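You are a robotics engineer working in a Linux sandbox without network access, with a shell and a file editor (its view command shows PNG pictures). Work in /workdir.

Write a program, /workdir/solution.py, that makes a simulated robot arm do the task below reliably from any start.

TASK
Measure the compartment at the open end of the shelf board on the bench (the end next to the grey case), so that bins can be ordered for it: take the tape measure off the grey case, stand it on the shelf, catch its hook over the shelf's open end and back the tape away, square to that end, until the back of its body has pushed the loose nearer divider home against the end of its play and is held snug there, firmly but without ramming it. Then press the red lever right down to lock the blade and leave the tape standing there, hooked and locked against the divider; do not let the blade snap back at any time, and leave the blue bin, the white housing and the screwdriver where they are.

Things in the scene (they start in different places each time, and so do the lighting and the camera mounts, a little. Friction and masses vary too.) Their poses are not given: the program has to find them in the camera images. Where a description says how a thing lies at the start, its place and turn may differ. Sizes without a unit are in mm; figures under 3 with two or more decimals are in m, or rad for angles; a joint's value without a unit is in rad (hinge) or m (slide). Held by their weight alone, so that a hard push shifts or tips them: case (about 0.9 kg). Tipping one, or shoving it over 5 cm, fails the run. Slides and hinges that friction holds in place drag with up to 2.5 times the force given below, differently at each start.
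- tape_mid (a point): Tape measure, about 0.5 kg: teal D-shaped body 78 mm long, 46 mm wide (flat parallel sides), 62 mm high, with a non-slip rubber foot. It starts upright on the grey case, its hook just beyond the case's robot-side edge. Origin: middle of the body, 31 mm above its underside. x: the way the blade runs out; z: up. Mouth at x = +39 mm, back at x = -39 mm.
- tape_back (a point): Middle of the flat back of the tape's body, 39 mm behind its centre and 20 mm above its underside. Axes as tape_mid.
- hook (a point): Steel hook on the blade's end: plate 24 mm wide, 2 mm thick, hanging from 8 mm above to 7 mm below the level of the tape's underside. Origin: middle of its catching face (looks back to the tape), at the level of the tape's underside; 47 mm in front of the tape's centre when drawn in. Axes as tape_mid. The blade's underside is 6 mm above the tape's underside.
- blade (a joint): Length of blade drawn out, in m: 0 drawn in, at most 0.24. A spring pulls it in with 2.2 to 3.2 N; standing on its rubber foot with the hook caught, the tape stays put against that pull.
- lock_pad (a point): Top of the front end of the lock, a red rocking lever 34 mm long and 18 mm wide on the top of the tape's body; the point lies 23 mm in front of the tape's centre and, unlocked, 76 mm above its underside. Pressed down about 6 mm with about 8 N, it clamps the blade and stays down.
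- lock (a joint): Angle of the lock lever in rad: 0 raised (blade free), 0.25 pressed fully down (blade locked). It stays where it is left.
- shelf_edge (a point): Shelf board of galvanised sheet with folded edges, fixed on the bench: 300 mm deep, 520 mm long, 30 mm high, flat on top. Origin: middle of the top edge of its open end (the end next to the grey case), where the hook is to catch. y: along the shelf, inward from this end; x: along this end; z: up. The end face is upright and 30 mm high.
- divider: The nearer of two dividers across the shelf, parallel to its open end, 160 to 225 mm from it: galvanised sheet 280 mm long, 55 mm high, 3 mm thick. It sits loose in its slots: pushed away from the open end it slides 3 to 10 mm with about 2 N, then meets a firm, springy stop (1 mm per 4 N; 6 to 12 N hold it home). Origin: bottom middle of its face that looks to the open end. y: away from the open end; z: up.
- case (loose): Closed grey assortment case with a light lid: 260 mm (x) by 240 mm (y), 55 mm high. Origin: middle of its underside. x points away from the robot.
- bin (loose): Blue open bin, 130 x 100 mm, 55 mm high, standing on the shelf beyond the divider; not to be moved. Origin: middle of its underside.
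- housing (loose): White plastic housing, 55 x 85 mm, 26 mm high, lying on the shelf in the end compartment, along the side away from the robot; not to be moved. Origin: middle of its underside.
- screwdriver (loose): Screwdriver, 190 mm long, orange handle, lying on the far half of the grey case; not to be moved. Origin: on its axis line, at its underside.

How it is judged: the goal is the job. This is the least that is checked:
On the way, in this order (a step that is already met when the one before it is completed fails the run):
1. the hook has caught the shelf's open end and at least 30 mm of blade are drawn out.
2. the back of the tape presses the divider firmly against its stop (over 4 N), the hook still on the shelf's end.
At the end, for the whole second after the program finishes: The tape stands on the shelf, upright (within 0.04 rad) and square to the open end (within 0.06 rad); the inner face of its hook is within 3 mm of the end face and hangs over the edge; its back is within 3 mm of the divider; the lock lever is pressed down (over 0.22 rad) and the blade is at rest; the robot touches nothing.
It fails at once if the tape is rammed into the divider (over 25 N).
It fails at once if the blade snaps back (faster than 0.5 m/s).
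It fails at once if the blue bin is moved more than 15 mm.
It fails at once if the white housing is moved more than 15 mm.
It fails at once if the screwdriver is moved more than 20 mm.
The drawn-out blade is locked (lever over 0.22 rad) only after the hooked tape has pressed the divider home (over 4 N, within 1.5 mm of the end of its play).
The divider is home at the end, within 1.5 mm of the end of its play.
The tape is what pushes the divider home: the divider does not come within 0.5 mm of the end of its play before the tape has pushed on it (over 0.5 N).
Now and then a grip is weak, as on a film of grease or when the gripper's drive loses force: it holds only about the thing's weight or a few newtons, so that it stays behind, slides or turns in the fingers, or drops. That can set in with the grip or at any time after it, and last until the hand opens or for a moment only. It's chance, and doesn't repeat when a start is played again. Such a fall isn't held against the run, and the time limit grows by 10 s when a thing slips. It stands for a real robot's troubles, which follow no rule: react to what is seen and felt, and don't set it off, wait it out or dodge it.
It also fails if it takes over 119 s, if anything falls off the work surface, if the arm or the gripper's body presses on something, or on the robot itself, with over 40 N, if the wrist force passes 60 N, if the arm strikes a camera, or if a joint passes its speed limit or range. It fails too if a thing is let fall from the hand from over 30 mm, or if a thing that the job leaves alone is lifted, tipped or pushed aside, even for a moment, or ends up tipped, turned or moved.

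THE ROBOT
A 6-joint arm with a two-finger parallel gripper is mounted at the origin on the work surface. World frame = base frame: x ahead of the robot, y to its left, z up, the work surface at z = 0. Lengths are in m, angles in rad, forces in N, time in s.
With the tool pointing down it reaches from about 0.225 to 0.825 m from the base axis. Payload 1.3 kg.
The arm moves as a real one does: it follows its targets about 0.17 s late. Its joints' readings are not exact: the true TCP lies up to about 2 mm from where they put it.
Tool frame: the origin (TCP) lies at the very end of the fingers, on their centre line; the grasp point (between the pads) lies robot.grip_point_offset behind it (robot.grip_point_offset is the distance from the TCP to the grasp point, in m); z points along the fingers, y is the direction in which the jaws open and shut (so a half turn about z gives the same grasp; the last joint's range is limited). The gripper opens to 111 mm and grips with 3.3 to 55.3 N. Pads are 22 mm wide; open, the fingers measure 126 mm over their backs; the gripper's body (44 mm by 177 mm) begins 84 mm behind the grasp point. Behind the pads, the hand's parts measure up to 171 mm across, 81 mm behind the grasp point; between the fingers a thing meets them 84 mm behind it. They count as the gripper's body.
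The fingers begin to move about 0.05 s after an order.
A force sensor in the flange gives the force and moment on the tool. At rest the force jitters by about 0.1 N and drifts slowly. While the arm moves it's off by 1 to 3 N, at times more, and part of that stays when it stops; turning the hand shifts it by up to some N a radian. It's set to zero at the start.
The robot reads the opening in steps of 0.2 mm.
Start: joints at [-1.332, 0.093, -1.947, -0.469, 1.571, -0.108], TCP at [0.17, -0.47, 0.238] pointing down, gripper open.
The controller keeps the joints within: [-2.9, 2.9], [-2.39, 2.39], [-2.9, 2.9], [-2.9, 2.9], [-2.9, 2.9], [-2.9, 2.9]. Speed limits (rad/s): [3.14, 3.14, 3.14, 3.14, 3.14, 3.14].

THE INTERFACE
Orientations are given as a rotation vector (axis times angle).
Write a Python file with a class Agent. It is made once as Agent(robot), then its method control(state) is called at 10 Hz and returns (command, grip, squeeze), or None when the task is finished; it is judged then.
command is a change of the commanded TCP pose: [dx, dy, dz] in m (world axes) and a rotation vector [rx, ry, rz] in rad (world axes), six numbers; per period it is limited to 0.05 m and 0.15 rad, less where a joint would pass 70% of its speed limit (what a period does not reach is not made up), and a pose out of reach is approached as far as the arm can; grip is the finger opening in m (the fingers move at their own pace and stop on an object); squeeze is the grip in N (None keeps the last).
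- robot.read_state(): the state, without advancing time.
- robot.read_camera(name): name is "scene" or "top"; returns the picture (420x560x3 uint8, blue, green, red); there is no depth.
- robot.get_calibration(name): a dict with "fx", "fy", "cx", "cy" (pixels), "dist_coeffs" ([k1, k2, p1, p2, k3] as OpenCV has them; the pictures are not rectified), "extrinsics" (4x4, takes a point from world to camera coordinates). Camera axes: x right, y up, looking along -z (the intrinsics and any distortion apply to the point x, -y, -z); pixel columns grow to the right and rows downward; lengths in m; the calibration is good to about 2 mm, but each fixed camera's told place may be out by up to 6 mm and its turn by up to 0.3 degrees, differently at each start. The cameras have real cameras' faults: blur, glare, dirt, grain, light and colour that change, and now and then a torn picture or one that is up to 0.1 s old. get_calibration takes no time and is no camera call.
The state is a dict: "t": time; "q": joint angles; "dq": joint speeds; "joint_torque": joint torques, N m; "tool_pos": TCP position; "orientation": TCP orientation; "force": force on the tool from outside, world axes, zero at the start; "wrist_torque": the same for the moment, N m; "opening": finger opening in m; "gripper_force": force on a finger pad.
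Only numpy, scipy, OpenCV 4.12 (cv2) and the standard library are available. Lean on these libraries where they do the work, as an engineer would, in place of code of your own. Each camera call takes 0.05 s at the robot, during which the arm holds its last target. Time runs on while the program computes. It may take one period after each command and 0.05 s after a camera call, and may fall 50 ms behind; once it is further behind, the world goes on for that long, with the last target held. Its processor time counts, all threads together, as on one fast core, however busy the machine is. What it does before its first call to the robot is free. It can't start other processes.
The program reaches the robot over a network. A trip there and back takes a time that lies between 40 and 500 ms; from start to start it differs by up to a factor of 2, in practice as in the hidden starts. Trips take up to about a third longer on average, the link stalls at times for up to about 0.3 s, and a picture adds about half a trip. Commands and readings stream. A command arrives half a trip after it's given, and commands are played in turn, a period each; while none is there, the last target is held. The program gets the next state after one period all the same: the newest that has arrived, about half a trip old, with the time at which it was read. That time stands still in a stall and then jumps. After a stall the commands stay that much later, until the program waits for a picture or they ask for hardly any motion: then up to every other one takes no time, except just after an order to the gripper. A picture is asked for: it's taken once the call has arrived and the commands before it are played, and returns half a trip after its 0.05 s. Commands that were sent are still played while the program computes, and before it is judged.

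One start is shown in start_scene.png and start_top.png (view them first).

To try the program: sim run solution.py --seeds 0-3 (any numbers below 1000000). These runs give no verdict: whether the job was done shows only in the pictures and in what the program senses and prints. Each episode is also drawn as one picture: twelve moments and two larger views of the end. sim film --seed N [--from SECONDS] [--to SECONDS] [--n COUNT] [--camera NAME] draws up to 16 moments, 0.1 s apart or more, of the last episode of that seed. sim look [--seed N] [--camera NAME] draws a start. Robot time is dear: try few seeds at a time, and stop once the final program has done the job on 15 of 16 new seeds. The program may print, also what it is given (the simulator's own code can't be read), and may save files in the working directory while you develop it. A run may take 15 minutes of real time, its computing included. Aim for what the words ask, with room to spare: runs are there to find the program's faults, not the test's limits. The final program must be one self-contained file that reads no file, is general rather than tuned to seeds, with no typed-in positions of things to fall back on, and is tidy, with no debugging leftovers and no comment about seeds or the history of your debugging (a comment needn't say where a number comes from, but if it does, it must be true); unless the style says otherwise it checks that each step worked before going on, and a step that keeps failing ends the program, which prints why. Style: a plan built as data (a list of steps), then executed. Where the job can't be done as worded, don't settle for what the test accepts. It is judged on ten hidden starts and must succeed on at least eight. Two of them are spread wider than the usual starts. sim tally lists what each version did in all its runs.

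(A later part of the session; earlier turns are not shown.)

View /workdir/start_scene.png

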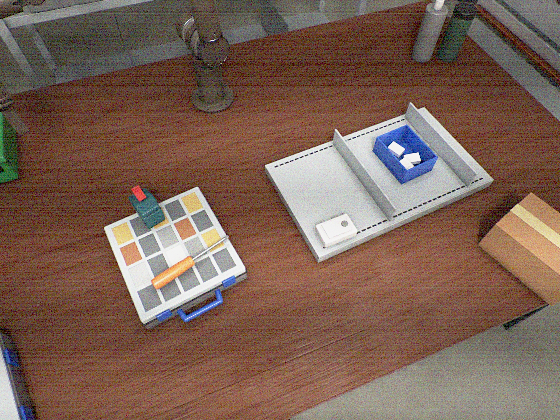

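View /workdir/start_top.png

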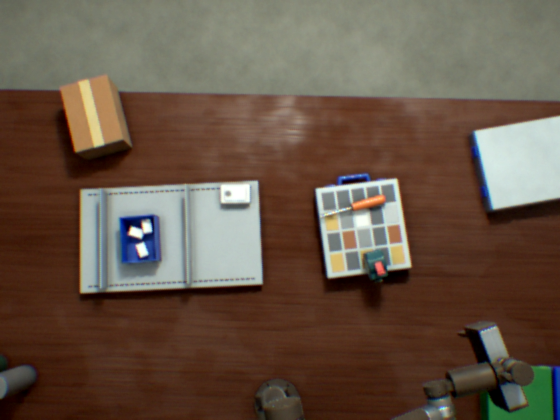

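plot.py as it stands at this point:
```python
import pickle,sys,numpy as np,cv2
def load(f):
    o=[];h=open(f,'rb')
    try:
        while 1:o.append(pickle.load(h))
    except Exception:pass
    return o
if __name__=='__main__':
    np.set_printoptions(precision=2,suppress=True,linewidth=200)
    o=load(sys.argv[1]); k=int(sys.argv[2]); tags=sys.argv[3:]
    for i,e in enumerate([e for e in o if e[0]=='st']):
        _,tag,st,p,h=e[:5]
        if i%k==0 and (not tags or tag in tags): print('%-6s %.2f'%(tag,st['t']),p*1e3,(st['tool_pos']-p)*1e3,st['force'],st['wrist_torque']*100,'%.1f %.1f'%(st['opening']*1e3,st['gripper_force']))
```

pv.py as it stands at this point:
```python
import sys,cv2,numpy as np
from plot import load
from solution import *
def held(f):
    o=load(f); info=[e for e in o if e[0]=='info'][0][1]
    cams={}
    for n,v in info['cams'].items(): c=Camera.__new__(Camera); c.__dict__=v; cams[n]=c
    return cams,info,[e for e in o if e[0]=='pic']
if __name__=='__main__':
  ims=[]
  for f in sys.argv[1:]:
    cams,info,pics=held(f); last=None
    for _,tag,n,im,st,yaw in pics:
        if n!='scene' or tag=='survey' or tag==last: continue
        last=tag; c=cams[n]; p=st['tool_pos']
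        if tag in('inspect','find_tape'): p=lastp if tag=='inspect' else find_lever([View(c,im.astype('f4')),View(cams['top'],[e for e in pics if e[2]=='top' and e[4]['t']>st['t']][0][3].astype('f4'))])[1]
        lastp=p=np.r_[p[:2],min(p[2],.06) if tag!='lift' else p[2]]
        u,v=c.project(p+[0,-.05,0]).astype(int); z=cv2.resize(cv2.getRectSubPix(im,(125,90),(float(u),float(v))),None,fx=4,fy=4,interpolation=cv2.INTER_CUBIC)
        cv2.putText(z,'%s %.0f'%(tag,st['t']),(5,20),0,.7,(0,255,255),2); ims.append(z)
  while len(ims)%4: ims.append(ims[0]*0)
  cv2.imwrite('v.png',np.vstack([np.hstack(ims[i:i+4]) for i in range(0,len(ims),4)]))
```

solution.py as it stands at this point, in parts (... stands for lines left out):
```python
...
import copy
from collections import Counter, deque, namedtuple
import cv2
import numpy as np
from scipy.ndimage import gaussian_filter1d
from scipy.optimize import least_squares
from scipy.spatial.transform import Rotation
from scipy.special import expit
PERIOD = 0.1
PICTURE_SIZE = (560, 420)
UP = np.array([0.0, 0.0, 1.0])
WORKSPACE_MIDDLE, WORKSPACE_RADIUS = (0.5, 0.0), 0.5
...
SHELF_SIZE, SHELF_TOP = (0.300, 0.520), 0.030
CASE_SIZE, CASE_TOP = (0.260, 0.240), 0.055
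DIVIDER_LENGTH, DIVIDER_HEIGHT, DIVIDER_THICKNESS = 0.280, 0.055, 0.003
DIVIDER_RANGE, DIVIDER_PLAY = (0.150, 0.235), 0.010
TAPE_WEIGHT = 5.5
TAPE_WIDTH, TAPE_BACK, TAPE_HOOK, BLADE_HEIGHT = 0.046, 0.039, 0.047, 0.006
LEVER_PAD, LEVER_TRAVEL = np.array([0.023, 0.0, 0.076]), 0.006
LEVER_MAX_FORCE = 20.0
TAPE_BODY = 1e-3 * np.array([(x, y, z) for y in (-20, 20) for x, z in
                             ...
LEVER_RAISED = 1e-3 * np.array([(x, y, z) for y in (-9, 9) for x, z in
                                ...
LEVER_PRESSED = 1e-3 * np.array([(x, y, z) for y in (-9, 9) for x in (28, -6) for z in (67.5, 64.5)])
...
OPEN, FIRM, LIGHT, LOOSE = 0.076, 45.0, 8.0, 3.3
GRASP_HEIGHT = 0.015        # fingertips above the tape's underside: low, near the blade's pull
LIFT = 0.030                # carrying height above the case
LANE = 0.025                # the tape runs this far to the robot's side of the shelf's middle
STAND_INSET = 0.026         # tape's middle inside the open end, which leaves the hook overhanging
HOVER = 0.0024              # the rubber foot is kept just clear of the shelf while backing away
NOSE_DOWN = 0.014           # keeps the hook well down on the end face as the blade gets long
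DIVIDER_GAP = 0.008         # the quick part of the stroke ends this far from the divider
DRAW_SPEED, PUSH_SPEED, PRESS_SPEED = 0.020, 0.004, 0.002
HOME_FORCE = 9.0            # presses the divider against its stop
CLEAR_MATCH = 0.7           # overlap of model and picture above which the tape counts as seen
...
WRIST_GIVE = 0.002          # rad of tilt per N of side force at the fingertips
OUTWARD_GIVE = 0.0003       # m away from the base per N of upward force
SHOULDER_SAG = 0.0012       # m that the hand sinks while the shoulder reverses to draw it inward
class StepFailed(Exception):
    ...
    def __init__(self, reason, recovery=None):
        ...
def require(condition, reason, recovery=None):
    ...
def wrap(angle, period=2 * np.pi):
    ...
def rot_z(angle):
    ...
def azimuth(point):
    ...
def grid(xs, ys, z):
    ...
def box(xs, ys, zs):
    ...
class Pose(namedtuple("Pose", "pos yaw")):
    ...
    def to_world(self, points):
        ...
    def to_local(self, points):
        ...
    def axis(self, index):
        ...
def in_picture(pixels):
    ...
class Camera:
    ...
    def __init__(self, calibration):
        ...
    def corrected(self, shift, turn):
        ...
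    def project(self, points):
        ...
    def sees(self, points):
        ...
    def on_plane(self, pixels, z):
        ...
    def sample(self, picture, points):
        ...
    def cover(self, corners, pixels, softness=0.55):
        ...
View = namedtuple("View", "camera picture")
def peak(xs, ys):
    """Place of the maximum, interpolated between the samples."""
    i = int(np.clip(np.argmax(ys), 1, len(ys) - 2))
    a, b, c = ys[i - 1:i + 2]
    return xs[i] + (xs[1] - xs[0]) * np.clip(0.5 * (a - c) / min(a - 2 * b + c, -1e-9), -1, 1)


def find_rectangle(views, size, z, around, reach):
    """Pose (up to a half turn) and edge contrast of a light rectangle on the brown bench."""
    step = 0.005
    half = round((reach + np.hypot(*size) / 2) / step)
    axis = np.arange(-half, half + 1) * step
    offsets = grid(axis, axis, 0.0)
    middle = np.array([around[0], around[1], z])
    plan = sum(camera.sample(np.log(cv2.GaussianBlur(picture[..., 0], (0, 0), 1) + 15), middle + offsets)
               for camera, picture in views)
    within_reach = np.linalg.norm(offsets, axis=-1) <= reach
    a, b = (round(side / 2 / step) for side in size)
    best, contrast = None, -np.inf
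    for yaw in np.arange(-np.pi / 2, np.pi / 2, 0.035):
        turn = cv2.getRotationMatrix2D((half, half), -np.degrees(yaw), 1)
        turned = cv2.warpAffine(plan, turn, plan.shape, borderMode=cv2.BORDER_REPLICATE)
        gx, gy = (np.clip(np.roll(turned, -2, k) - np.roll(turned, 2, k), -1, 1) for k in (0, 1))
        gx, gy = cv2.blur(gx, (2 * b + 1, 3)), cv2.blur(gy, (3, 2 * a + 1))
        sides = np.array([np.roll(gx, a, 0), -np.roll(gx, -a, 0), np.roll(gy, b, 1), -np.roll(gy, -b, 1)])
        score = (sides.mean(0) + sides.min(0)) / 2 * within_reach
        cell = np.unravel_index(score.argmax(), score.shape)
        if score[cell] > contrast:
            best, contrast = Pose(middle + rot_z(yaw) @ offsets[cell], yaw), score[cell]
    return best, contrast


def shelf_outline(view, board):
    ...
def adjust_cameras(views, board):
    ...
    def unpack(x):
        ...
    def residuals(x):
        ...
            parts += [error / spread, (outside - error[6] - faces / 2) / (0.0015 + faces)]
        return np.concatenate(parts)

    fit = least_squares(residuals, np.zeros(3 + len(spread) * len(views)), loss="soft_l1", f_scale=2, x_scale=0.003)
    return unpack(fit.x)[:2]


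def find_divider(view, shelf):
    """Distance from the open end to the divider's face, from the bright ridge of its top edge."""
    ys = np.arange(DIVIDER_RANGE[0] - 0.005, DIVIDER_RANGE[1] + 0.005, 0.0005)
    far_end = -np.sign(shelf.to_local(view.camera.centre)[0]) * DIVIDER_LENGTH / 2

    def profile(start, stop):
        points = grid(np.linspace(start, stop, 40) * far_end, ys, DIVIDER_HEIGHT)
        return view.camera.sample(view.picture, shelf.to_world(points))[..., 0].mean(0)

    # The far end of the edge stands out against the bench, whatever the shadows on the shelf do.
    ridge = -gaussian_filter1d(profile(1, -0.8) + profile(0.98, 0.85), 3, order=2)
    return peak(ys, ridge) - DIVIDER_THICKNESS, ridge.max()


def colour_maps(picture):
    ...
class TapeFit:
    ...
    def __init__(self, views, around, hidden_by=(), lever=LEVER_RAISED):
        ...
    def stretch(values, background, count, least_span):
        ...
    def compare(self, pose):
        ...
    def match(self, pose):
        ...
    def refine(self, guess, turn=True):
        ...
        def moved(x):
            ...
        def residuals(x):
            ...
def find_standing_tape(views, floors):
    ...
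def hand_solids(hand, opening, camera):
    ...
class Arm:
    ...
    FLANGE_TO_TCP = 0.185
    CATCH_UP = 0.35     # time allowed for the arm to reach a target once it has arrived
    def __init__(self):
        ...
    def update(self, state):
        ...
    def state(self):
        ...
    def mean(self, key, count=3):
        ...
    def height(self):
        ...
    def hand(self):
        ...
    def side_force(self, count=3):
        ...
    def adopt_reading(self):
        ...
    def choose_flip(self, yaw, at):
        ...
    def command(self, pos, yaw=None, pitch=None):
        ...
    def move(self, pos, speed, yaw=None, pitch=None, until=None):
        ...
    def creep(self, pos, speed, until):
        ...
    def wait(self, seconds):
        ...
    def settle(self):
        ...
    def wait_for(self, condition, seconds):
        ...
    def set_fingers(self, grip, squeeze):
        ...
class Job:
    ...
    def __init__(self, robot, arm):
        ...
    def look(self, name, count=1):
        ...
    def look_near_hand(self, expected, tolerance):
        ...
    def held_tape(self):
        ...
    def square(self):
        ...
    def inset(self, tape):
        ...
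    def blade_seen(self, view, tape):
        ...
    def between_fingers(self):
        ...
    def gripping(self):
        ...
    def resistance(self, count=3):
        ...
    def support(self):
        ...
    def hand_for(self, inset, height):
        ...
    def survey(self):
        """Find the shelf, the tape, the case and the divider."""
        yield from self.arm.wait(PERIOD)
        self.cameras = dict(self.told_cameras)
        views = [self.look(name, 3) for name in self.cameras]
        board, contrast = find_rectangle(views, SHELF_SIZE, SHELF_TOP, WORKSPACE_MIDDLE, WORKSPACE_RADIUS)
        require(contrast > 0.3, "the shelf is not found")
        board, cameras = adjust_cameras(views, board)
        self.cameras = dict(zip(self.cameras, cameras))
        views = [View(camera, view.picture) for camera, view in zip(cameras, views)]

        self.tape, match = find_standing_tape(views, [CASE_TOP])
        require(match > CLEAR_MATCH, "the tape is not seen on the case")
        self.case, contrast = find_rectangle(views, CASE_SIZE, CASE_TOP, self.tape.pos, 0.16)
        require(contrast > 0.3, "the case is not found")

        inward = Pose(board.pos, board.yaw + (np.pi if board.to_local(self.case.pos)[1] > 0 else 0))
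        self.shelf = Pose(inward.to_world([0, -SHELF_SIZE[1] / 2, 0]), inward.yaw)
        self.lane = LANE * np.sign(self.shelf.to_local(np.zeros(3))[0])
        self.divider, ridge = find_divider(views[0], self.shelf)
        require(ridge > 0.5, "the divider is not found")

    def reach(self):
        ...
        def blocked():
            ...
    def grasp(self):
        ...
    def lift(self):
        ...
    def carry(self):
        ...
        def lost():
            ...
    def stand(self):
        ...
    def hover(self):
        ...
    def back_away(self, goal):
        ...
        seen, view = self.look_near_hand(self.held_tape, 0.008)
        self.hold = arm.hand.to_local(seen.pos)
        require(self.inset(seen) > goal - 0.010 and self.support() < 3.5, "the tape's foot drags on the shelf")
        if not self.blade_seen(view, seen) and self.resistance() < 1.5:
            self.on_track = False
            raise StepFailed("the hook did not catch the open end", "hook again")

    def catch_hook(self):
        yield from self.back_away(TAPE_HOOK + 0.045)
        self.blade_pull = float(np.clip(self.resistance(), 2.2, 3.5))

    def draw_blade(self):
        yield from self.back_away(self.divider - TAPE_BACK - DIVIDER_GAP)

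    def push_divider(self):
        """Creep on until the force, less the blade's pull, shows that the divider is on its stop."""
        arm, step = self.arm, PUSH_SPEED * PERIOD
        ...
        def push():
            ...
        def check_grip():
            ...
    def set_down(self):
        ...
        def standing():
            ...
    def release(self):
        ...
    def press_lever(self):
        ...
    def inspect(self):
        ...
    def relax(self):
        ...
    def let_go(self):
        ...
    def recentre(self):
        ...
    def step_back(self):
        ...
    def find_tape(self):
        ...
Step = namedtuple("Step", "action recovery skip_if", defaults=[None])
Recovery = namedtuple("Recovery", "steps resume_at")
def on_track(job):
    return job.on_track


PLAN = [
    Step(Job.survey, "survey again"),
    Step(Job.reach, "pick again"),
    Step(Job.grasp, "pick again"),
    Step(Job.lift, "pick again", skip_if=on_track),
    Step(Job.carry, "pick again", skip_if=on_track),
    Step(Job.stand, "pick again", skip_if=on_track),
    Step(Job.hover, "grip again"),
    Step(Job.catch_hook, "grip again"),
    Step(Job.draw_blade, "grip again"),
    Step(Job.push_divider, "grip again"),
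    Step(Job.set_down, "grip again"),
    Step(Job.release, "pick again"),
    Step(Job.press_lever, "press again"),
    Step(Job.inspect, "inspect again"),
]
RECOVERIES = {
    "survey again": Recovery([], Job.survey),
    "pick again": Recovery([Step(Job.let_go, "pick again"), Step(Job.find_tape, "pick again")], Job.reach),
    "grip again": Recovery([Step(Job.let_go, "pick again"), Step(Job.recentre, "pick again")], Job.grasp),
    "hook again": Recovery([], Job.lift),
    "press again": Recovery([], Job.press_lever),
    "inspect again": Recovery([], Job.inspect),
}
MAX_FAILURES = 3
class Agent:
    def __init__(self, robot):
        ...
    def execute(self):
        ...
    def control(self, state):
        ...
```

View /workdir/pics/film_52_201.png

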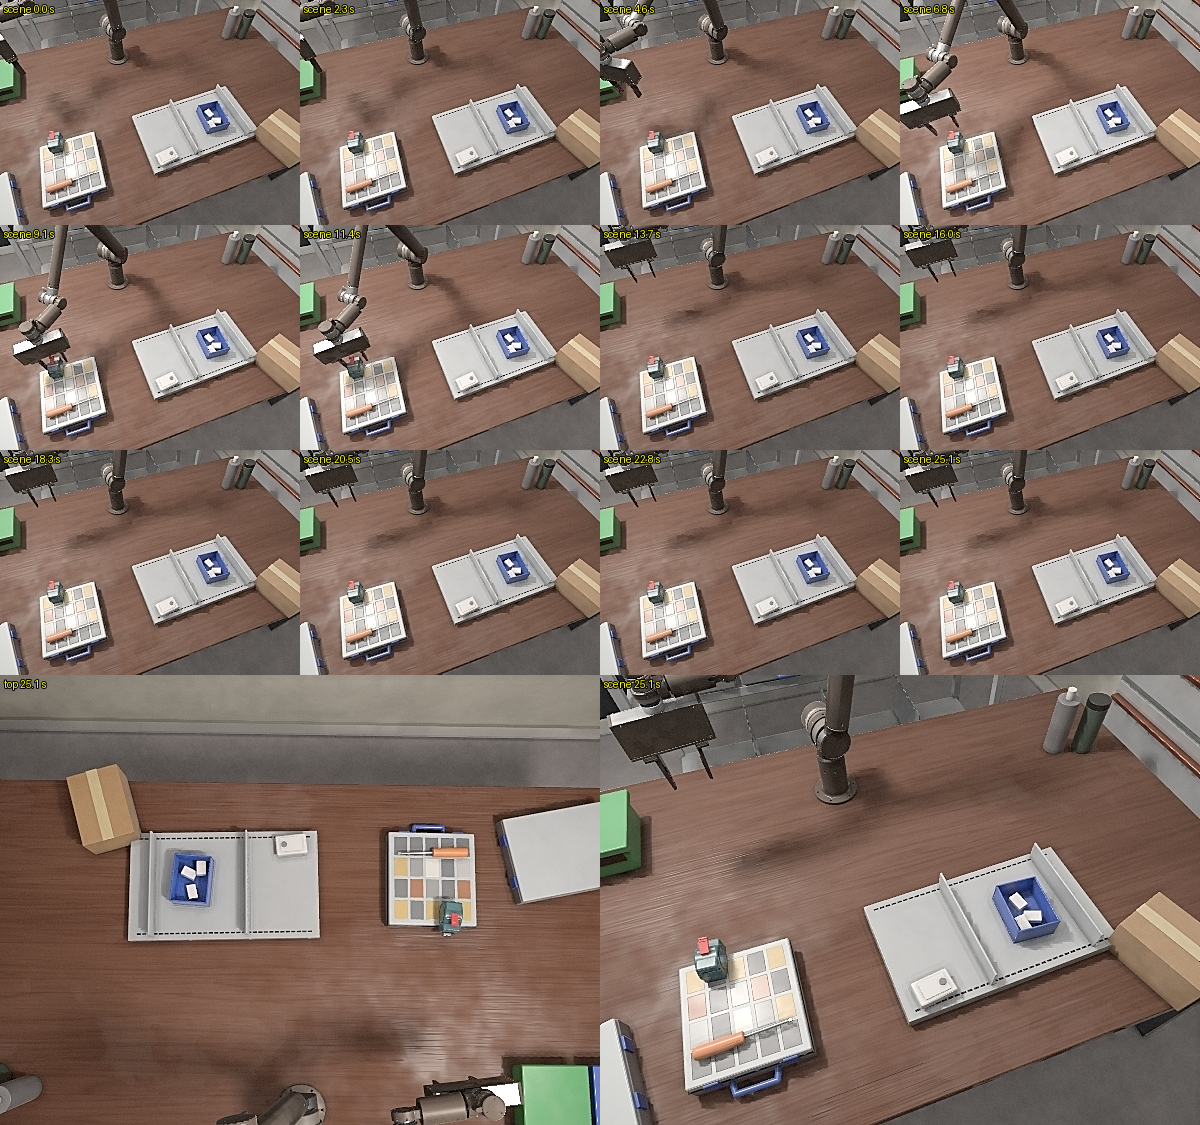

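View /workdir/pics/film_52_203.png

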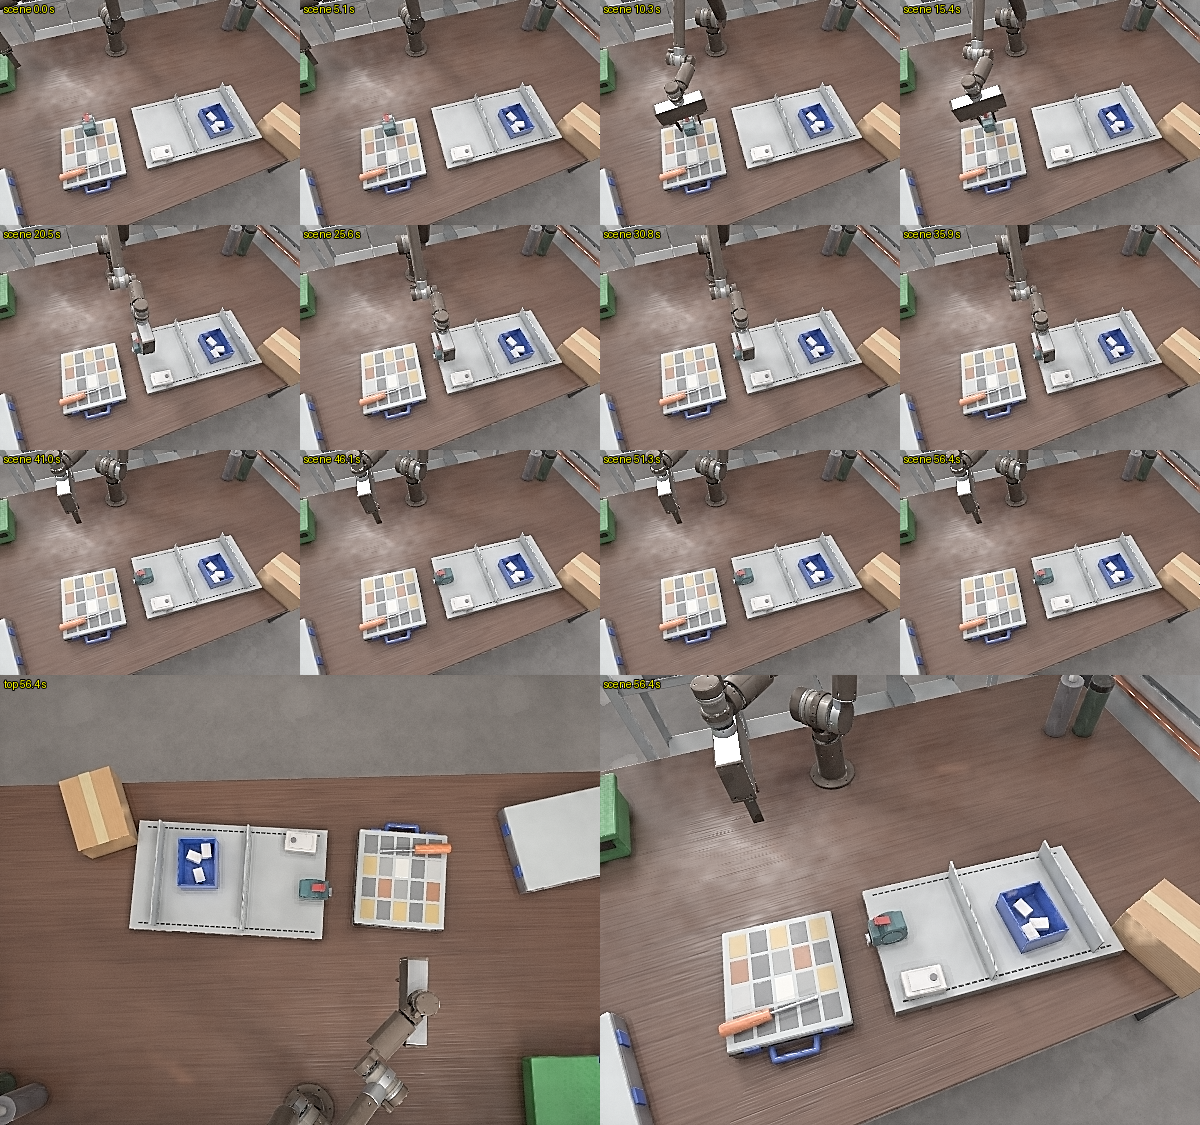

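```bash
cd /workdir && cat grab.py; cat t8.py; ls data
```

```text
import numpy as np, pickle, time, os
class Agent:
    def __init__(s, robot):
        s.r=robot
    def control(s, st):
        d={'cal':{n:s.r.get_calibration(n) for n in('scene','top')},'st':st,'img':{'scene':[],'top':[]},'t':[]}
        for i in range(3):
            for n in('scene','top'):
                d['img'][n].append(s.r.read_camera(n)); d['t'].append(s.r.read_state()['t'])
        k=int(abs(d['cal']['top']['extrinsics'][0,3])*1e9)%1000000
        pickle.dump(d,open('data/g%06d.pkl'%k,'wb'))
        print(k,d['t'])
        return None
import pickle,glob,time
from plot import load
from solution import *
np.set_printoptions(precision=1,suppress=True,linewidth=200)
class Fake:
    def __init__(s,cal,img): s.cal,s.img,s.t,s.k=cal,img,0,0
    def get_calibration(s,n): return s.cal[n]
    def read_camera(s,n): s.k+=1; return s.img[n][s.k%len(s.img[n])]
    def read_state(s): s.t+=.5; return dict(t=s.t,tool_pos=np.array([.17,-.47,.24]),orientation=np.array([np.pi,0,0]))
def run(cal,img,name):
    r=Fake(cal,img); a=Agent(r); a.arm.update(r.read_state()); N={}; a.job.note=lambda *w:N.__setitem__(w[0],w[1:]); t=time.process_time()
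    try: list(a.job.survey())
    except StepFailed as e: print(name,'FAIL',e,N); return a
    j=a.job; print(name,j.tape.pos*1e3,'%.3f m%.2f'%(j.tape.yaw,N['tape'][1]),'case %.2f %.2f'%(j.case.yaw,N['case'][1]),j.shelf.pos*1e3,'%.3f c%.2f'%(j.shelf.yaw,N['board'][1]),'div %.1f r%.1f'%(j.divider*1e3,N['divider'][1]),'t %.2f'%(time.process_time()-t)); return a
if __name__=='__main__':
  for f in sorted(glob.glob('data/g*.pkl')):
    d=pickle.load(open(f,'rb')); run(d['cal'],d['img'],f)
  for f in sorted(glob.glob('log/[abcg]_*.pkl')):
    o=load(f); P=[e for e in o if e[0]=='pic']; a=run(o[0][1],{n:[e[3] for e in P if e[1]=='survey' and e[2]==n] for n in('scene','top')},f)
    F=[e for e in P if e[1]=='find_tape']
    for i in range(0,len(F),4):
        v=[View(a.job.cameras[e[2]],e[3].astype('f4')) for e in(F[i],F[i+2])]; t=time.process_time()
        print('   ',[(r[0].pos*1e3,round(r[0].yaw,2),round(r[1],2)) for r in [find_standing_tape(v,[z]) for z in(0,.03,.055)]],time.process_time()-t)
g000.pkl
g001.pkl
g002.pkl
g003.pkl
g004.pkl
g005.pkl
g006.pkl
g007.pkl
g008.pkl
g009.pkl
g013.pkl
```

```bash
cd /workdir && sim run grab.py --seeds 100,201,203,300-320 | grep -A3 '^seed.*ran' | grep -v 'peaks\|printed' | paste - - | cut -c1-90; cat > t14.py <<'E'
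import pickle,glob,time,sys
from plot import load
import solution as S
from solution import *
np.set_printoptions(precision=1,suppress=True,linewidth=200)
class Fake:
    def __init__(s,cal,img): s.cal,s.img,s.t,s.k=cal,img,0,0
    def get_calibration(s,n): return s.cal[n]
    def read_camera(s,n): s.k+=1; return s.img[n][s.k%len(s.img[n])]
    def read_state(s): s.t+=.5; return dict(t=s.t,tool_pos=np.array([.17,-.47,.24]),orientation=np.array([np.pi,0,0]))
N={}
def spy(name):
    f=getattr(S,name)
    def g(*a): r=f(*a); N.setdefault(name,[]).append((a,r)); return r
    setattr(S,name,g)
for n in('find_rectangle','find_standing_tape','find_divider'): spy(n)
ims=[]
for f in sorted(glob.glob('data/g*.pkl')):
    d=pickle.load(open(f,'rb')); r=Fake(d['cal'],d['img']); a=Agent(r); a.arm.update(r.read_state()); N.clear(); j=a.job; msg=''
    try: list(j.survey())
    except StepFailed as e: msg='FAIL %s'%e
    (V,_),(T,m)=N['find_standing_tape'][0]
    per=[TapeFit([v],T.pos).refine(T) for v in V]
    print(f[5:-4].ljust(8),T.pos[:2]*1e3,'%.2f m%.2f'%(T.yaw,m),' '.join('%.2f%s'%(q,T.to_local(p.pos)[:2]*1e3) for p,q in per),'rect',['%.2f'%x[1][1] for x in N['find_rectangle']],'div',['%.1f r%.1f'%(x[1][0]*1e3,x[1][1]) for x in N.get('find_divider',[])],'wrong %.2f'%find_standing_tape(V,[.03])[1],msg)
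    for v in V:
        _,px,red,teal=TapeFit([v],T.pos).patches[0]; px=px.astype(int); u,w=v.camera.project(T.pos+.035*UP).astype(int); im=v.picture.astype('u1')
        z=np.zeros_like(im); z[px[:,1],px[:,0]]=np.c_[teal*200+40,teal*200+40,red*200+40]
        ims.append(np.hstack([cv2.resize(cv2.getRectSubPix(x,(70,70),(float(u),float(w))),None,fx=2,fy=2,interpolation=0) for x in(im,z)]))
    cv2.putText(ims[-2],f[6:-4]+' %.2f'%m,(2,14),0,.5,(0,255,255))
while len(ims)%6: ims.append(ims[0]*0)
cv2.imwrite('v.png',np.vstack([np.hstack(ims[i:i+6]) for i in range(0,len(ims),6)]))
E
python3 t14.py
```

View /workdir/v.png

```text
seed 100: ran (3.79 s)	    593252 [0.2833, 0.675, 1.0417, 1.475, 1.85, 2.375]
seed 201: ran (4.23 s)	    769818 [0.3333, 0.8583, 1.3, 1.8, 2.3083, 2.7833]
seed 203: ran (5.44 s)	    577941 [0.4667, 1.1667, 1.8667, 2.4333, 3.1833, 3.8667]
seed 300: ran (4.57 s)	    964089 [0.3833, 0.9417, 1.5083, 2.0333, 2.5667, 3.1]
seed 301: ran (4.99 s)	    377626 [0.4583, 1.1167, 1.7333, 2.35, 2.9, 3.5167]
seed 302: ran (4.4 s)	    841799 [0.3667, 0.8333, 1.475, 2.0, 2.4833, 2.95]
seed 303: ran (5.63 s)	    26177 [0.5917, 1.2667, 1.9417, 2.6417, 3.35, 4.0417]
seed 304: ran (4.12 s)	    55063 [0.2833, 0.75, 1.2, 1.525, 2.1833, 2.7]
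seed 305: ran (5.16 s)	    243470 [0.4167, 1.0583, 1.6583, 2.375, 3.0333, 3.625]
seed 306: ran (4.28 s)	    369322 [0.3667, 0.8417, 1.3083, 1.8917, 2.4083, 2.85]
seed 307: ran (4.54 s)	    94083 [0.4417, 0.9167, 1.4333, 1.9083, 2.5667, 3.1]
seed 308: ran (4.98 s)	    280125 [0.4417, 1.05, 1.6833, 2.15, 2.8167, 3.4917]
seed 309: ran (5.5 s)	    868610 [0.4417, 1.2167, 1.9667, 2.6083, 3.2833, 3.9917]
seed 310: ran (4.63 s)	    982449 [0.3417, 0.95, 1.5, 2.0, 2.5417, 3.1583]
seed 311: ran (3.88 s)	    813739 [0.3917, 0.7833, 1.15, 1.575, 2.0, 2.4667]
seed 312: ran (5.21 s)	    191406 [0.525, 0.9667, 1.725, 2.3583, 3.0333, 3.7083]
seed 313: ran (4.63 s)	    221937 [0.4583, 0.975, 1.5667, 2.1167, 2.6083, 3.1667]
seed 314: ran (3.78 s)	    634805 [0.2833, 0.7083, 1.1083, 1.575, 1.9583, 2.3583]
seed 315: ran (5.34 s)	    18751 [0.4667, 1.0667, 1.7417, 2.4333, 3.2083, 3.825]
seed 316: ran (4.15 s)	    649545 [0.3167, 0.8, 1.2917, 1.7833, 2.2167, 2.7]
seed 317: ran (3.74 s)	    154609 [0.3, 0.7333, 1.1, 1.5083, 1.9083, 2.3333]
seed 318: ran (4.5 s)	    401644 [0.4, 0.8833, 1.5083, 2.0083, 2.525, 3.025]
seed 319: ran (4.66 s)	    675285 [0.4, 0.9917, 1.5667, 2.0583, 2.7083, 3.2083]
seed 320: ran (4.48 s)	    297777 [0.3333, 0.9333, 1.4583, 1.95, 2.4667, 3.025]
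g000     [ 465.3 -293.9] 3.06 m0.92 0.93[1.4 0.4] 0.93[-1.9 -0.6] rect ['0.97', '0.86'] div ['214.7 r5.7'] wrong 0.74 
g001     [ 510.8 -238.3] 2.77 m0.93 0.95[-0.7  0.5] 0.92[ 1.7 -1.5] rect ['0.93', '0.88'] div ['182.6 r3.0'] wrong 0.79 
g002     [ 514.1 -282. ] 3.06 m0.93 0.97[ 0.4 -0.9] 0.91[-0.3  3.5] rect ['0.97', '0.93'] div ['200.4 r7.1'] wrong 0.77 
g003     [ 425.1 -308.3] 3.07 m0.94 0.97[-0.1 -0.9] 0.93[0.3 2.4] rect ['0.97', '0.94'] div ['184.6 r6.2'] wrong 0.78 
g004     [ 468.3 -243.3] 3.18 m0.93 0.95[-0.4  0.5] 0.92[ 0.6 -1.2] rect ['0.99', '0.89'] div ['182.1 r4.5'] wrong 0.79 
g005     [ 412.2 -402.1] 3.41 m0.95 0.98[-0.3  0.5] 0.93[ 0.4 -1.6] rect ['0.97', '0.87'] div ['181.1 r6.1'] wrong 0.80 
g006     [ 496.6 -482.3] 3.57 m0.94 0.97[ 0.3 -0.1] 0.87[-0.4  0.6] rect ['0.99', '0.88'] div ['196.5 r2.7'] wrong 0.78 
g007     [ 384.1 -257.7] 3.07 m0.94 0.98[ 1.2 -0.3] 0.90[-1.   1.1] rect ['0.97', '0.91'] div ['213.4 r4.0'] wrong 0.74 
g008     [ 380.5 -395.2] 3.13 m0.83 0.86[ 0.4 -1.8] 0.89[-0.8  4.4] rect ['1.00', '0.80'] div ['185.0 r4.3'] wrong 0.70 
g009     [ 456.9 -377.8] 3.44 m0.95 0.98[ 0.1 -0.5] 0.91[-0.   1.7] rect ['0.93', '0.87'] div ['215.7 r6.6'] wrong 0.75 
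g013     [ 471.2 -400.6] 3.27 m0.95 0.98[ 0.7 -0.6] 0.93[-0.7  2.1] rect ['0.95', '0.86'] div ['212.4 r6.5'] wrong 0.76 
g018751  [ 475.4 -292. ] 3.52 m0.89 0.93[-0.1 -0.8] 0.87[0.2 3. ] rect ['0.98', '0.80'] div ['203.9 r4.6'] wrong 0.67 
g026177  [ 459.8 -322.9] 3.18 m0.95 0.97[0.9 0.1] 0.91[-1.  -0.1] rect ['0.97', '0.91'] div ['171.6 r5.9'] wrong 0.79 
g055063  [ 455.6 -304.4] 2.98 m0.95 0.97[-0.4  0.5] 0.93[ 0.8 -1.2] rect ['0.95', '0.87'] div ['202.5 r3.6'] wrong 0.80 
g094083  [ 453.7 -315.3] 3.40 m0.94 0.96[-0.1 -0.3] 0.91[0.5 0.6] rect ['0.99', '0.84'] div ['172.0 r5.0'] wrong 0.74 
g154609  [ 456.2 -336.8] 2.88 m0.94 0.97[-0.1 -0.9] 0.92[-0.   2.3] rect ['0.98', '0.90'] div ['179.4 r4.7'] wrong 0.80 
g191406  [ 482.8 -420.6] 3.43 m0.88 0.88[ 1.7 -0.2] 0.91[-1.9  0.6] rect ['0.98', '0.89'] div ['177.0 r3.9'] wrong 0.68 
g221937  [ 500.9 -424.6] 3.54 m0.90 0.92[ 2.  -0.1] 0.91[-2.3  0.6] rect ['0.98', '0.85'] div ['181.8 r5.4'] wrong 0.68 
g243470  [ 501.5 -287. ] 3.48 m0.95 0.97[0.1 0.3] 0.93[-0.1 -0.7] rect ['0.92', '0.81'] div ['196.4 r4.8'] wrong 0.77 
g280125  [ 526.7 -367.3] 3.14 m0.94 0.96[-0.6 -0.5] 0.91[1.2 1.6] rect ['0.94', '0.95'] div ['167.9 r4.0'] wrong 0.82 
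g297777  [ 539.2 -288.7] 3.28 m0.88 0.97[1.6 0.5] 0.77[-3.1 -1.5] rect ['0.87', '0.89'] div ['174.7 r5.6'] wrong 0.73 
g369322  [ 402.7 -314.8] 3.30 m0.92 0.98[ 0.3 -0.3] 0.82[-0.2  0.8] rect ['0.98', '0.86'] div ['206.5 r6.2'] wrong 0.74 
g377626  [ 453.8 -155.9] 3.01 m0.84 0.83[ 2.5 -1.1] 0.91[-2.1  1.5] rect ['0.99', '0.89'] div ['200.9 r4.4'] wrong 0.65 
g401644  [ 478.2 -276.2] 3.00 m0.93 0.96[ 1.3 -0.1] 0.91[-1.7  0.8] rect ['0.94', '0.89'] div ['195.2 r6.4'] wrong 0.74 
g577941  [ 497.7 -243.6] 3.19 m0.78 0.69[ 1.6 -1. ] 0.93[-1.5  0.9] rect ['0.95', '0.91'] div ['210.4 r1.2'] wrong 0.61 
g593252  [ 435.8 -374.6] 3.42 m0.92 0.96[ 2.3 -0.4] 0.90[-2.5  0.8] rect ['0.97', '0.86'] div ['199.2 r3.2'] wrong 0.69 
g634805  [ 498.5 -396.8] 3.45 m0.95 0.97[0.4 0.4] 0.93[-0.6 -1.5] rect ['0.89', '0.91'] div ['175.1 r2.9'] wrong 0.78 
g649545  [ 475.1 -278.4] 3.27 m0.95 0.97[-0.1 -0.4] 0.92[0.4 1.3] rect ['0.98', '0.93'] div ['209.2 r2.7'] wrong 0.77 
g675285  [ 523.7 -310.8] 3.17 m0.90 0.91[-0.1  0.5] 0.91[ 0.  -1.8] rect ['0.94', '0.90'] div ['182.9 r5.2'] wrong 0.78 
g769818  [ 485.3 -389.6] 6.40 m0.72 0.71[-0.4 -0.5] 0.74[0.3 0.7] rect ['0.95', '0.85'] div ['191.0 r5.7'] wrong 0.70 
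g813739  [ 419.5 -346. ] 3.46 m0.92 0.96[ 1.5 -0.4] 0.89[-1.9  1.2] rect ['0.97', '0.85'] div ['203.7 r4.7'] wrong 0.69 
g841799  [ 514.  -327.9] 3.70 m0.87 0.89[ 1.3 -1.2] 0.92[-0.9  3.7] rect ['0.94', '0.87'] div ['178.0 r5.3'] wrong 0.60 
g868610  [ 477.4 -221.2] 3.26 m0.95 0.96[0.8 0. ] 0.93[-0.7 -0. ] rect ['1.00', '0.91'] div ['196.1 r3.2'] wrong 0.74 
g964089  [ 502.2 -214.2] 2.73 m0.89 0.87[0.5 0. ] 0.93[-0.2 -0.1] rect ['0.91', '0.86'] div ['209.4 r3.7'] wrong 0.71 
g982449  [ 387.2 -263.9] 2.98 m0.88 0.89[ 2.2 -0.1] 0.89[-1.6  0.9] rect ['0.98', '0.84'] div ['177.4 r3.2'] wrong 0.72
```

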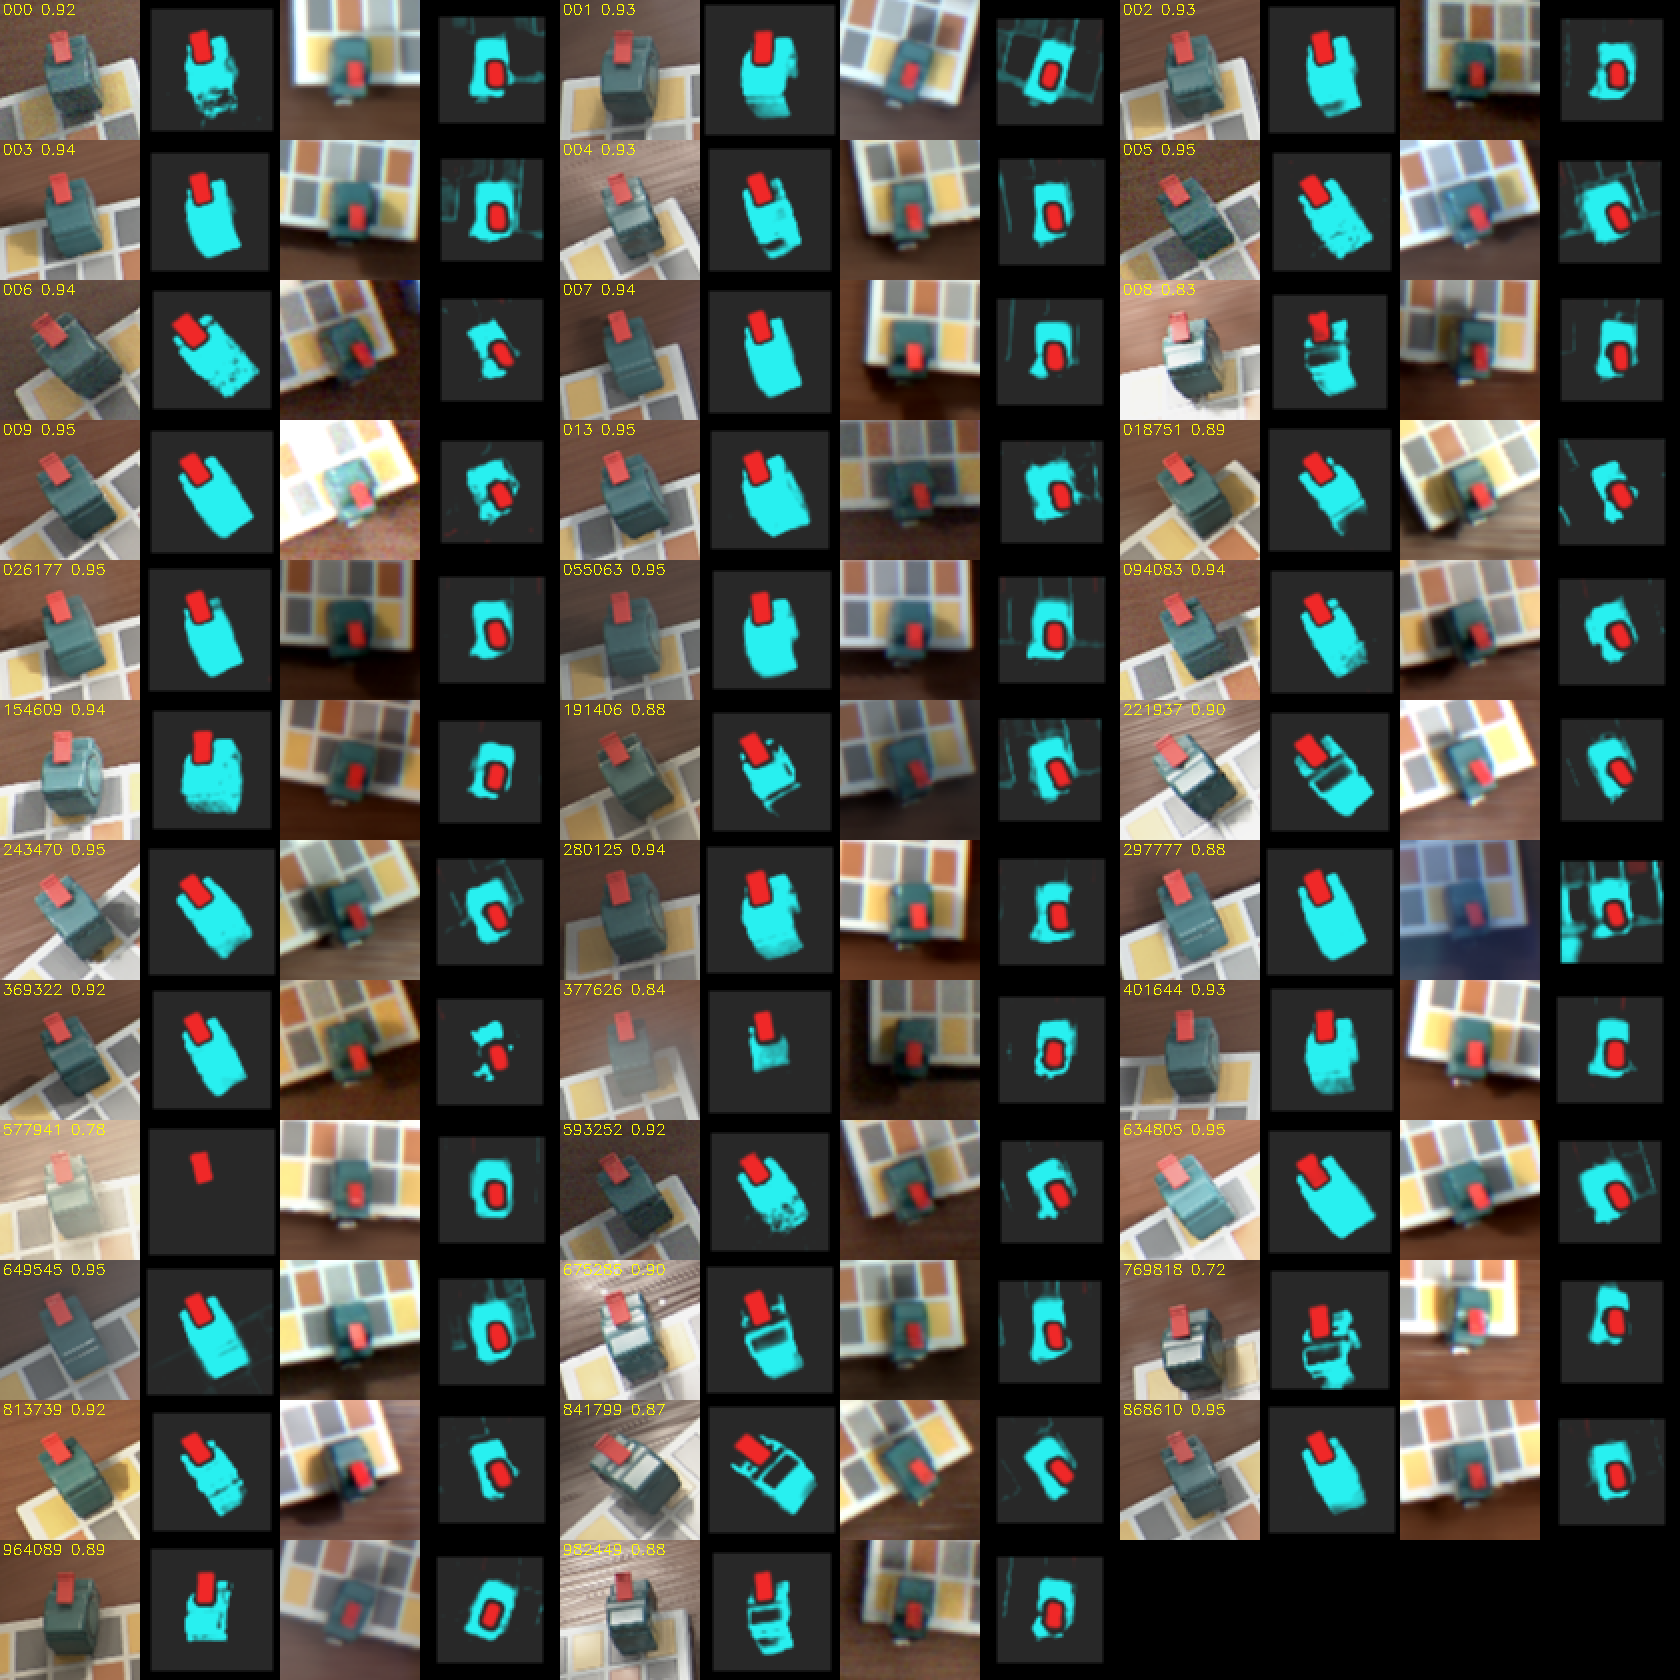

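```bash
cd /workdir && cat > t15.py <<'E'
import pickle,glob,os
import solution as S
from pv import *
np.set_printoptions(precision=2,suppress=True,linewidth=200)
if not os.path.exists('set.pkl'):
    src=open('t14.py').read(); exec(src[src.index('class Fake'):src.index('N={}')])
    D=[]
    for f in sorted(glob.glob('data/g*.pkl')):
        d=pickle.load(open(f,'rb')); r=Fake(d['cal'],d['img']); a=Agent(r); a.arm.update(r.read_state()); j=a.job; list(j.survey())
        V=[j.look(n,3) for n in j.cameras]; T=j.tape
        if '769818' in f: T=TapeFit(V,T.to_world([.021,0,0])).refine(Pose(T.to_world([.021,0,0]),T.yaw-np.pi))[0]
        D+=[(f[6:-4]+'/'+n,v,T,(),j.shelf) for n,v in zip('st',V)]
    for f in sorted(glob.glob('log/[d-l]_*.pkl')):
        cams,info,pics=held(f); c=cams['scene']; last=None
        for _,tag,n,im,st,yaw in pics:
            if n=='scene' and tag in('lift','stand','catch_hook','draw_blade','release','recentre') and tag!=last:
                H=Pose(st['tool_pos'],yaw); E=Pose(st['tool_pos']-[0,0,.013 if tag!='lift' else .015],yaw)
                if tag=='release': E.pos[2]=.03
                v=View(c,cv2.undistort(im.astype('f4'),c.matrix,c.distortion)); h=hand_solids(H,st['opening'],c)
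                D.append((f[4:10]+'/'+tag,v,TapeFit([v],E.pos,h).refine(E,False)[0],h,None))
            last=tag
    pickle.dump([(n,vars(v.camera),v.picture.astype('f2'),tuple(T),h,s and tuple(s)) for n,v,T,h,s in D],open('set.pkl','wb'))
D=[]
for n,cv,im,T,h,s in pickle.load(open('set.pkl','rb')):
    c=Camera.__new__(Camera); c.__dict__=cv; D.append((n,View(c,im.astype('f4')),Pose(*T),h,s and Pose(*s)))
def ev(name,tealf,pct,span,sig=.9):
    def cm(p):
        b,g,r=cv2.split(cv2.GaussianBlur(p,(0,0),.9)); red=np.maximum(r-g-np.maximum(g-b,0),0)
        return red,tealf(*cv2.split(cv2.GaussianBlur(p,(0,0),sig)))
    S.colour_maps=cm
    def stretch(v,bg,count,least):
        if count==100: bg,least=pct,span
        low=np.percentile(v,bg); return np.clip(((v-low)/max(np.partition(v,-count)[-count]-low,least)-.12)/.6,0,1)
    TapeFit.stretch=staticmethod(stretch); R={}
    for n,v,T,h,_ in D:
        P,m=TapeFit([v],T.pos,h).refine(T,not len(h)); R[n]=(m,np.linalg.norm(P.pos-T.pos)*1e3)
    out=name.ljust(26)
    for grp,sel in(('scene',lambda n:n.endswith('/s')),('top',lambda n:n.endswith('/t')),('held',lambda n:n[1]=='_' and '3252' not in n),('glare',lambda n:'_3252' in n)):
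        a=np.array([R[n] for n in R if sel(n)]); out+=' | %s %.2f %.2f %.2f e%.1f'%(grp,a[:,0].min(),np.percentile(a[:,0],15),a[:,0].mean(),a[:,1].mean())
    print(out,'| 203: %.2f'%R['577941/s'][0]); return R
if __name__=='__main__':
    old=lambda b,g,r:np.maximum(np.minimum(g,b)-r-.5*abs(g-b),0)/(np.maximum(g,b)+20)
    ev('old',old,50,.1)
    F={'unclip':lambda b,g,r:(np.minimum(g,b)-r-.5*abs(g-b))/(np.maximum(g,b)+20),
       'g-r':lambda b,g,r:(g-r)/(g+20),
       'g-r-blue':lambda b,g,r:(g-r-np.maximum(b-g,0))/(g+20),
       'g-r-.5blue':lambda b,g,r:(g-r-.5*np.maximum(b-g,0))/(g+20),
       'g-r-.5|':lambda b,g,r:(g-r-.5*abs(b-g))/(g+20),
       'g-r-.3|':lambda b,g,r:(g-r-.3*abs(b-g))/(g+20)}
    for k,f in F.items():
        for pct,span in((60,.08),(70,.05),(70,.08)): ev('%s %d %.2f'%(k,pct,span),f,pct,span,1.1)
E
python3 t15.py
```

```text
old                        | scene 0.69 0.88 0.93 e1.1 | top 0.77 0.89 0.91 e1.9 | held 0.78 0.88 0.92 e0.1 | glare 0.39 0.58 0.70 e1.6 | 203: 0.69
unclip 60 0.08             | scene 0.86 0.92 0.95 e1.0 | top 0.78 0.88 0.90 e2.0 | held 0.82 0.90 0.93 e0.2 | glare 0.49 0.63 0.74 e1.3 | 203: 0.86
unclip 70 0.05             | scene 0.85 0.92 0.95 e1.1 | top 0.79 0.89 0.91 e2.0 | held 0.81 0.90 0.93 e0.2 | glare 0.49 0.63 0.73 e1.4 | 203: 0.85
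unclip 70 0.08             | scene 0.85 0.92 0.95 e1.1 | top 0.79 0.89 0.91 e2.0 | held 0.81 0.90 0.93 e0.1 | glare 0.40 0.60 0.72 e1.7 | 203: 0.85
g-r 60 0.08                | scene 0.88 0.95 0.96 e1.0 | top 0.87 0.91 0.92 e2.0 | held 0.83 0.91 0.94 e0.2 | glare 0.50 0.64 0.76 e1.5 | 203: 0.95
g-r 70 0.05                | scene 0.88 0.94 0.96 e1.1 | top 0.88 0.91 0.92 e2.0 | held 0.82 0.90 0.93 e0.2 | glare 0.50 0.65 0.74 e1.6 | 203: 0.95
g-r 70 0.08                | scene 0.88 0.94 0.96 e1.1 | top 0.88 0.91 0.92 e2.0 | held 0.82 0.90 0.93 e0.2 | glare 0.42 0.60 0.73 e2.0 | 203: 0.95
g-r-blue 60 0.08           | scene 0.88 0.95 0.96 e1.0 | top 0.66 0.90 0.91 e2.0 | held 0.79 0.90 0.93 e0.2 | glare 0.42 0.58 0.70 e1.4 | 203: 0.95
g-r-blue 70 0.05           | scene 0.87 0.94 0.96 e1.1 | top 0.68 0.90 0.91 e1.9 | held 0.77 0.89 0.92 e0.2 | glare 0.43 0.59 0.69 e1.6 | 203: 0.95
g-r-blue 70 0.08           | scene 0.87 0.94 0.96 e1.1 | top 0.68 0.90 0.91 e1.9 | held 0.77 0.89 0.92 e0.2 | glare 0.38 0.55 0.68 e2.0 | 203: 0.95
g-r-.5blue 60 0.08         | scene 0.88 0.95 0.96 e1.0 | top 0.80 0.91 0.92 e2.0 | held 0.81 0.90 0.93 e0.2 | glare 0.46 0.61 0.73 e1.4 | 203: 0.95
g-r-.5blue 70 0.05         | scene 0.88 0.94 0.96 e1.1 | top 0.81 0.91 0.92 e2.0 | held 0.80 0.90 0.93 e0.2 | glare 0.47 0.62 0.72 e1.6 | 203: 0.95
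g-r-.5blue 70 0.08         | scene 0.88 0.94 0.96 e1.1 | top 0.81 0.91 0.92 e2.0 | held 0.80 0.90 0.93 e0.2 | glare 0.39 0.58 0.70 e1.9 | 203: 0.95
g-r-.5| 60 0.08            | scene 0.88 0.94 0.96 e1.0 | top 0.80 0.90 0.92 e2.0 | held 0.82 0.90 0.93 e0.2 | glare 0.49 0.63 0.74 e1.3 | 203: 0.91
g-r-.5| 70 0.05            | scene 0.88 0.93 0.96 e1.1 | top 0.81 0.90 0.92 e2.0 | held 0.82 0.90 0.93 e0.1 | glare 0.49 0.64 0.73 e1.5 | 203: 0.91
g-r-.5| 70 0.08            | scene 0.88 0.93 0.96 e1.1 | top 0.81 0.90 0.92 e2.0 | held 0.82 0.90 0.93 e0.1 | glare 0.40 0.60 0.72 e1.8 | 203: 0.91
g-r-.3| 60 0.08            | scene 0.88 0.94 0.96 e1.0 | top 0.84 0.91 0.92 e2.0 | held 0.83 0.91 0.93 e0.2 | glare 0.49 0.64 0.75 e1.4 | 203: 0.93
g-r-.3| 70 0.05            | scene 0.88 0.93 0.96 e1.1 | top 0.85 0.91 0.92 e2.0 | held 0.82 0.90 0.93 e0.2 | glare 0.50 0.64 0.74 e1.6 | 203: 0.93
g-r-.3| 70 0.08            | scene 0.88 0.93 0.96 e1.1 | top 0.85 0.91 0.92 e2.0 | held 0.82 0.90 0.93 e0.2 | glare 0.41 0.60 0.72 e1.8 | 203: 0.93
```

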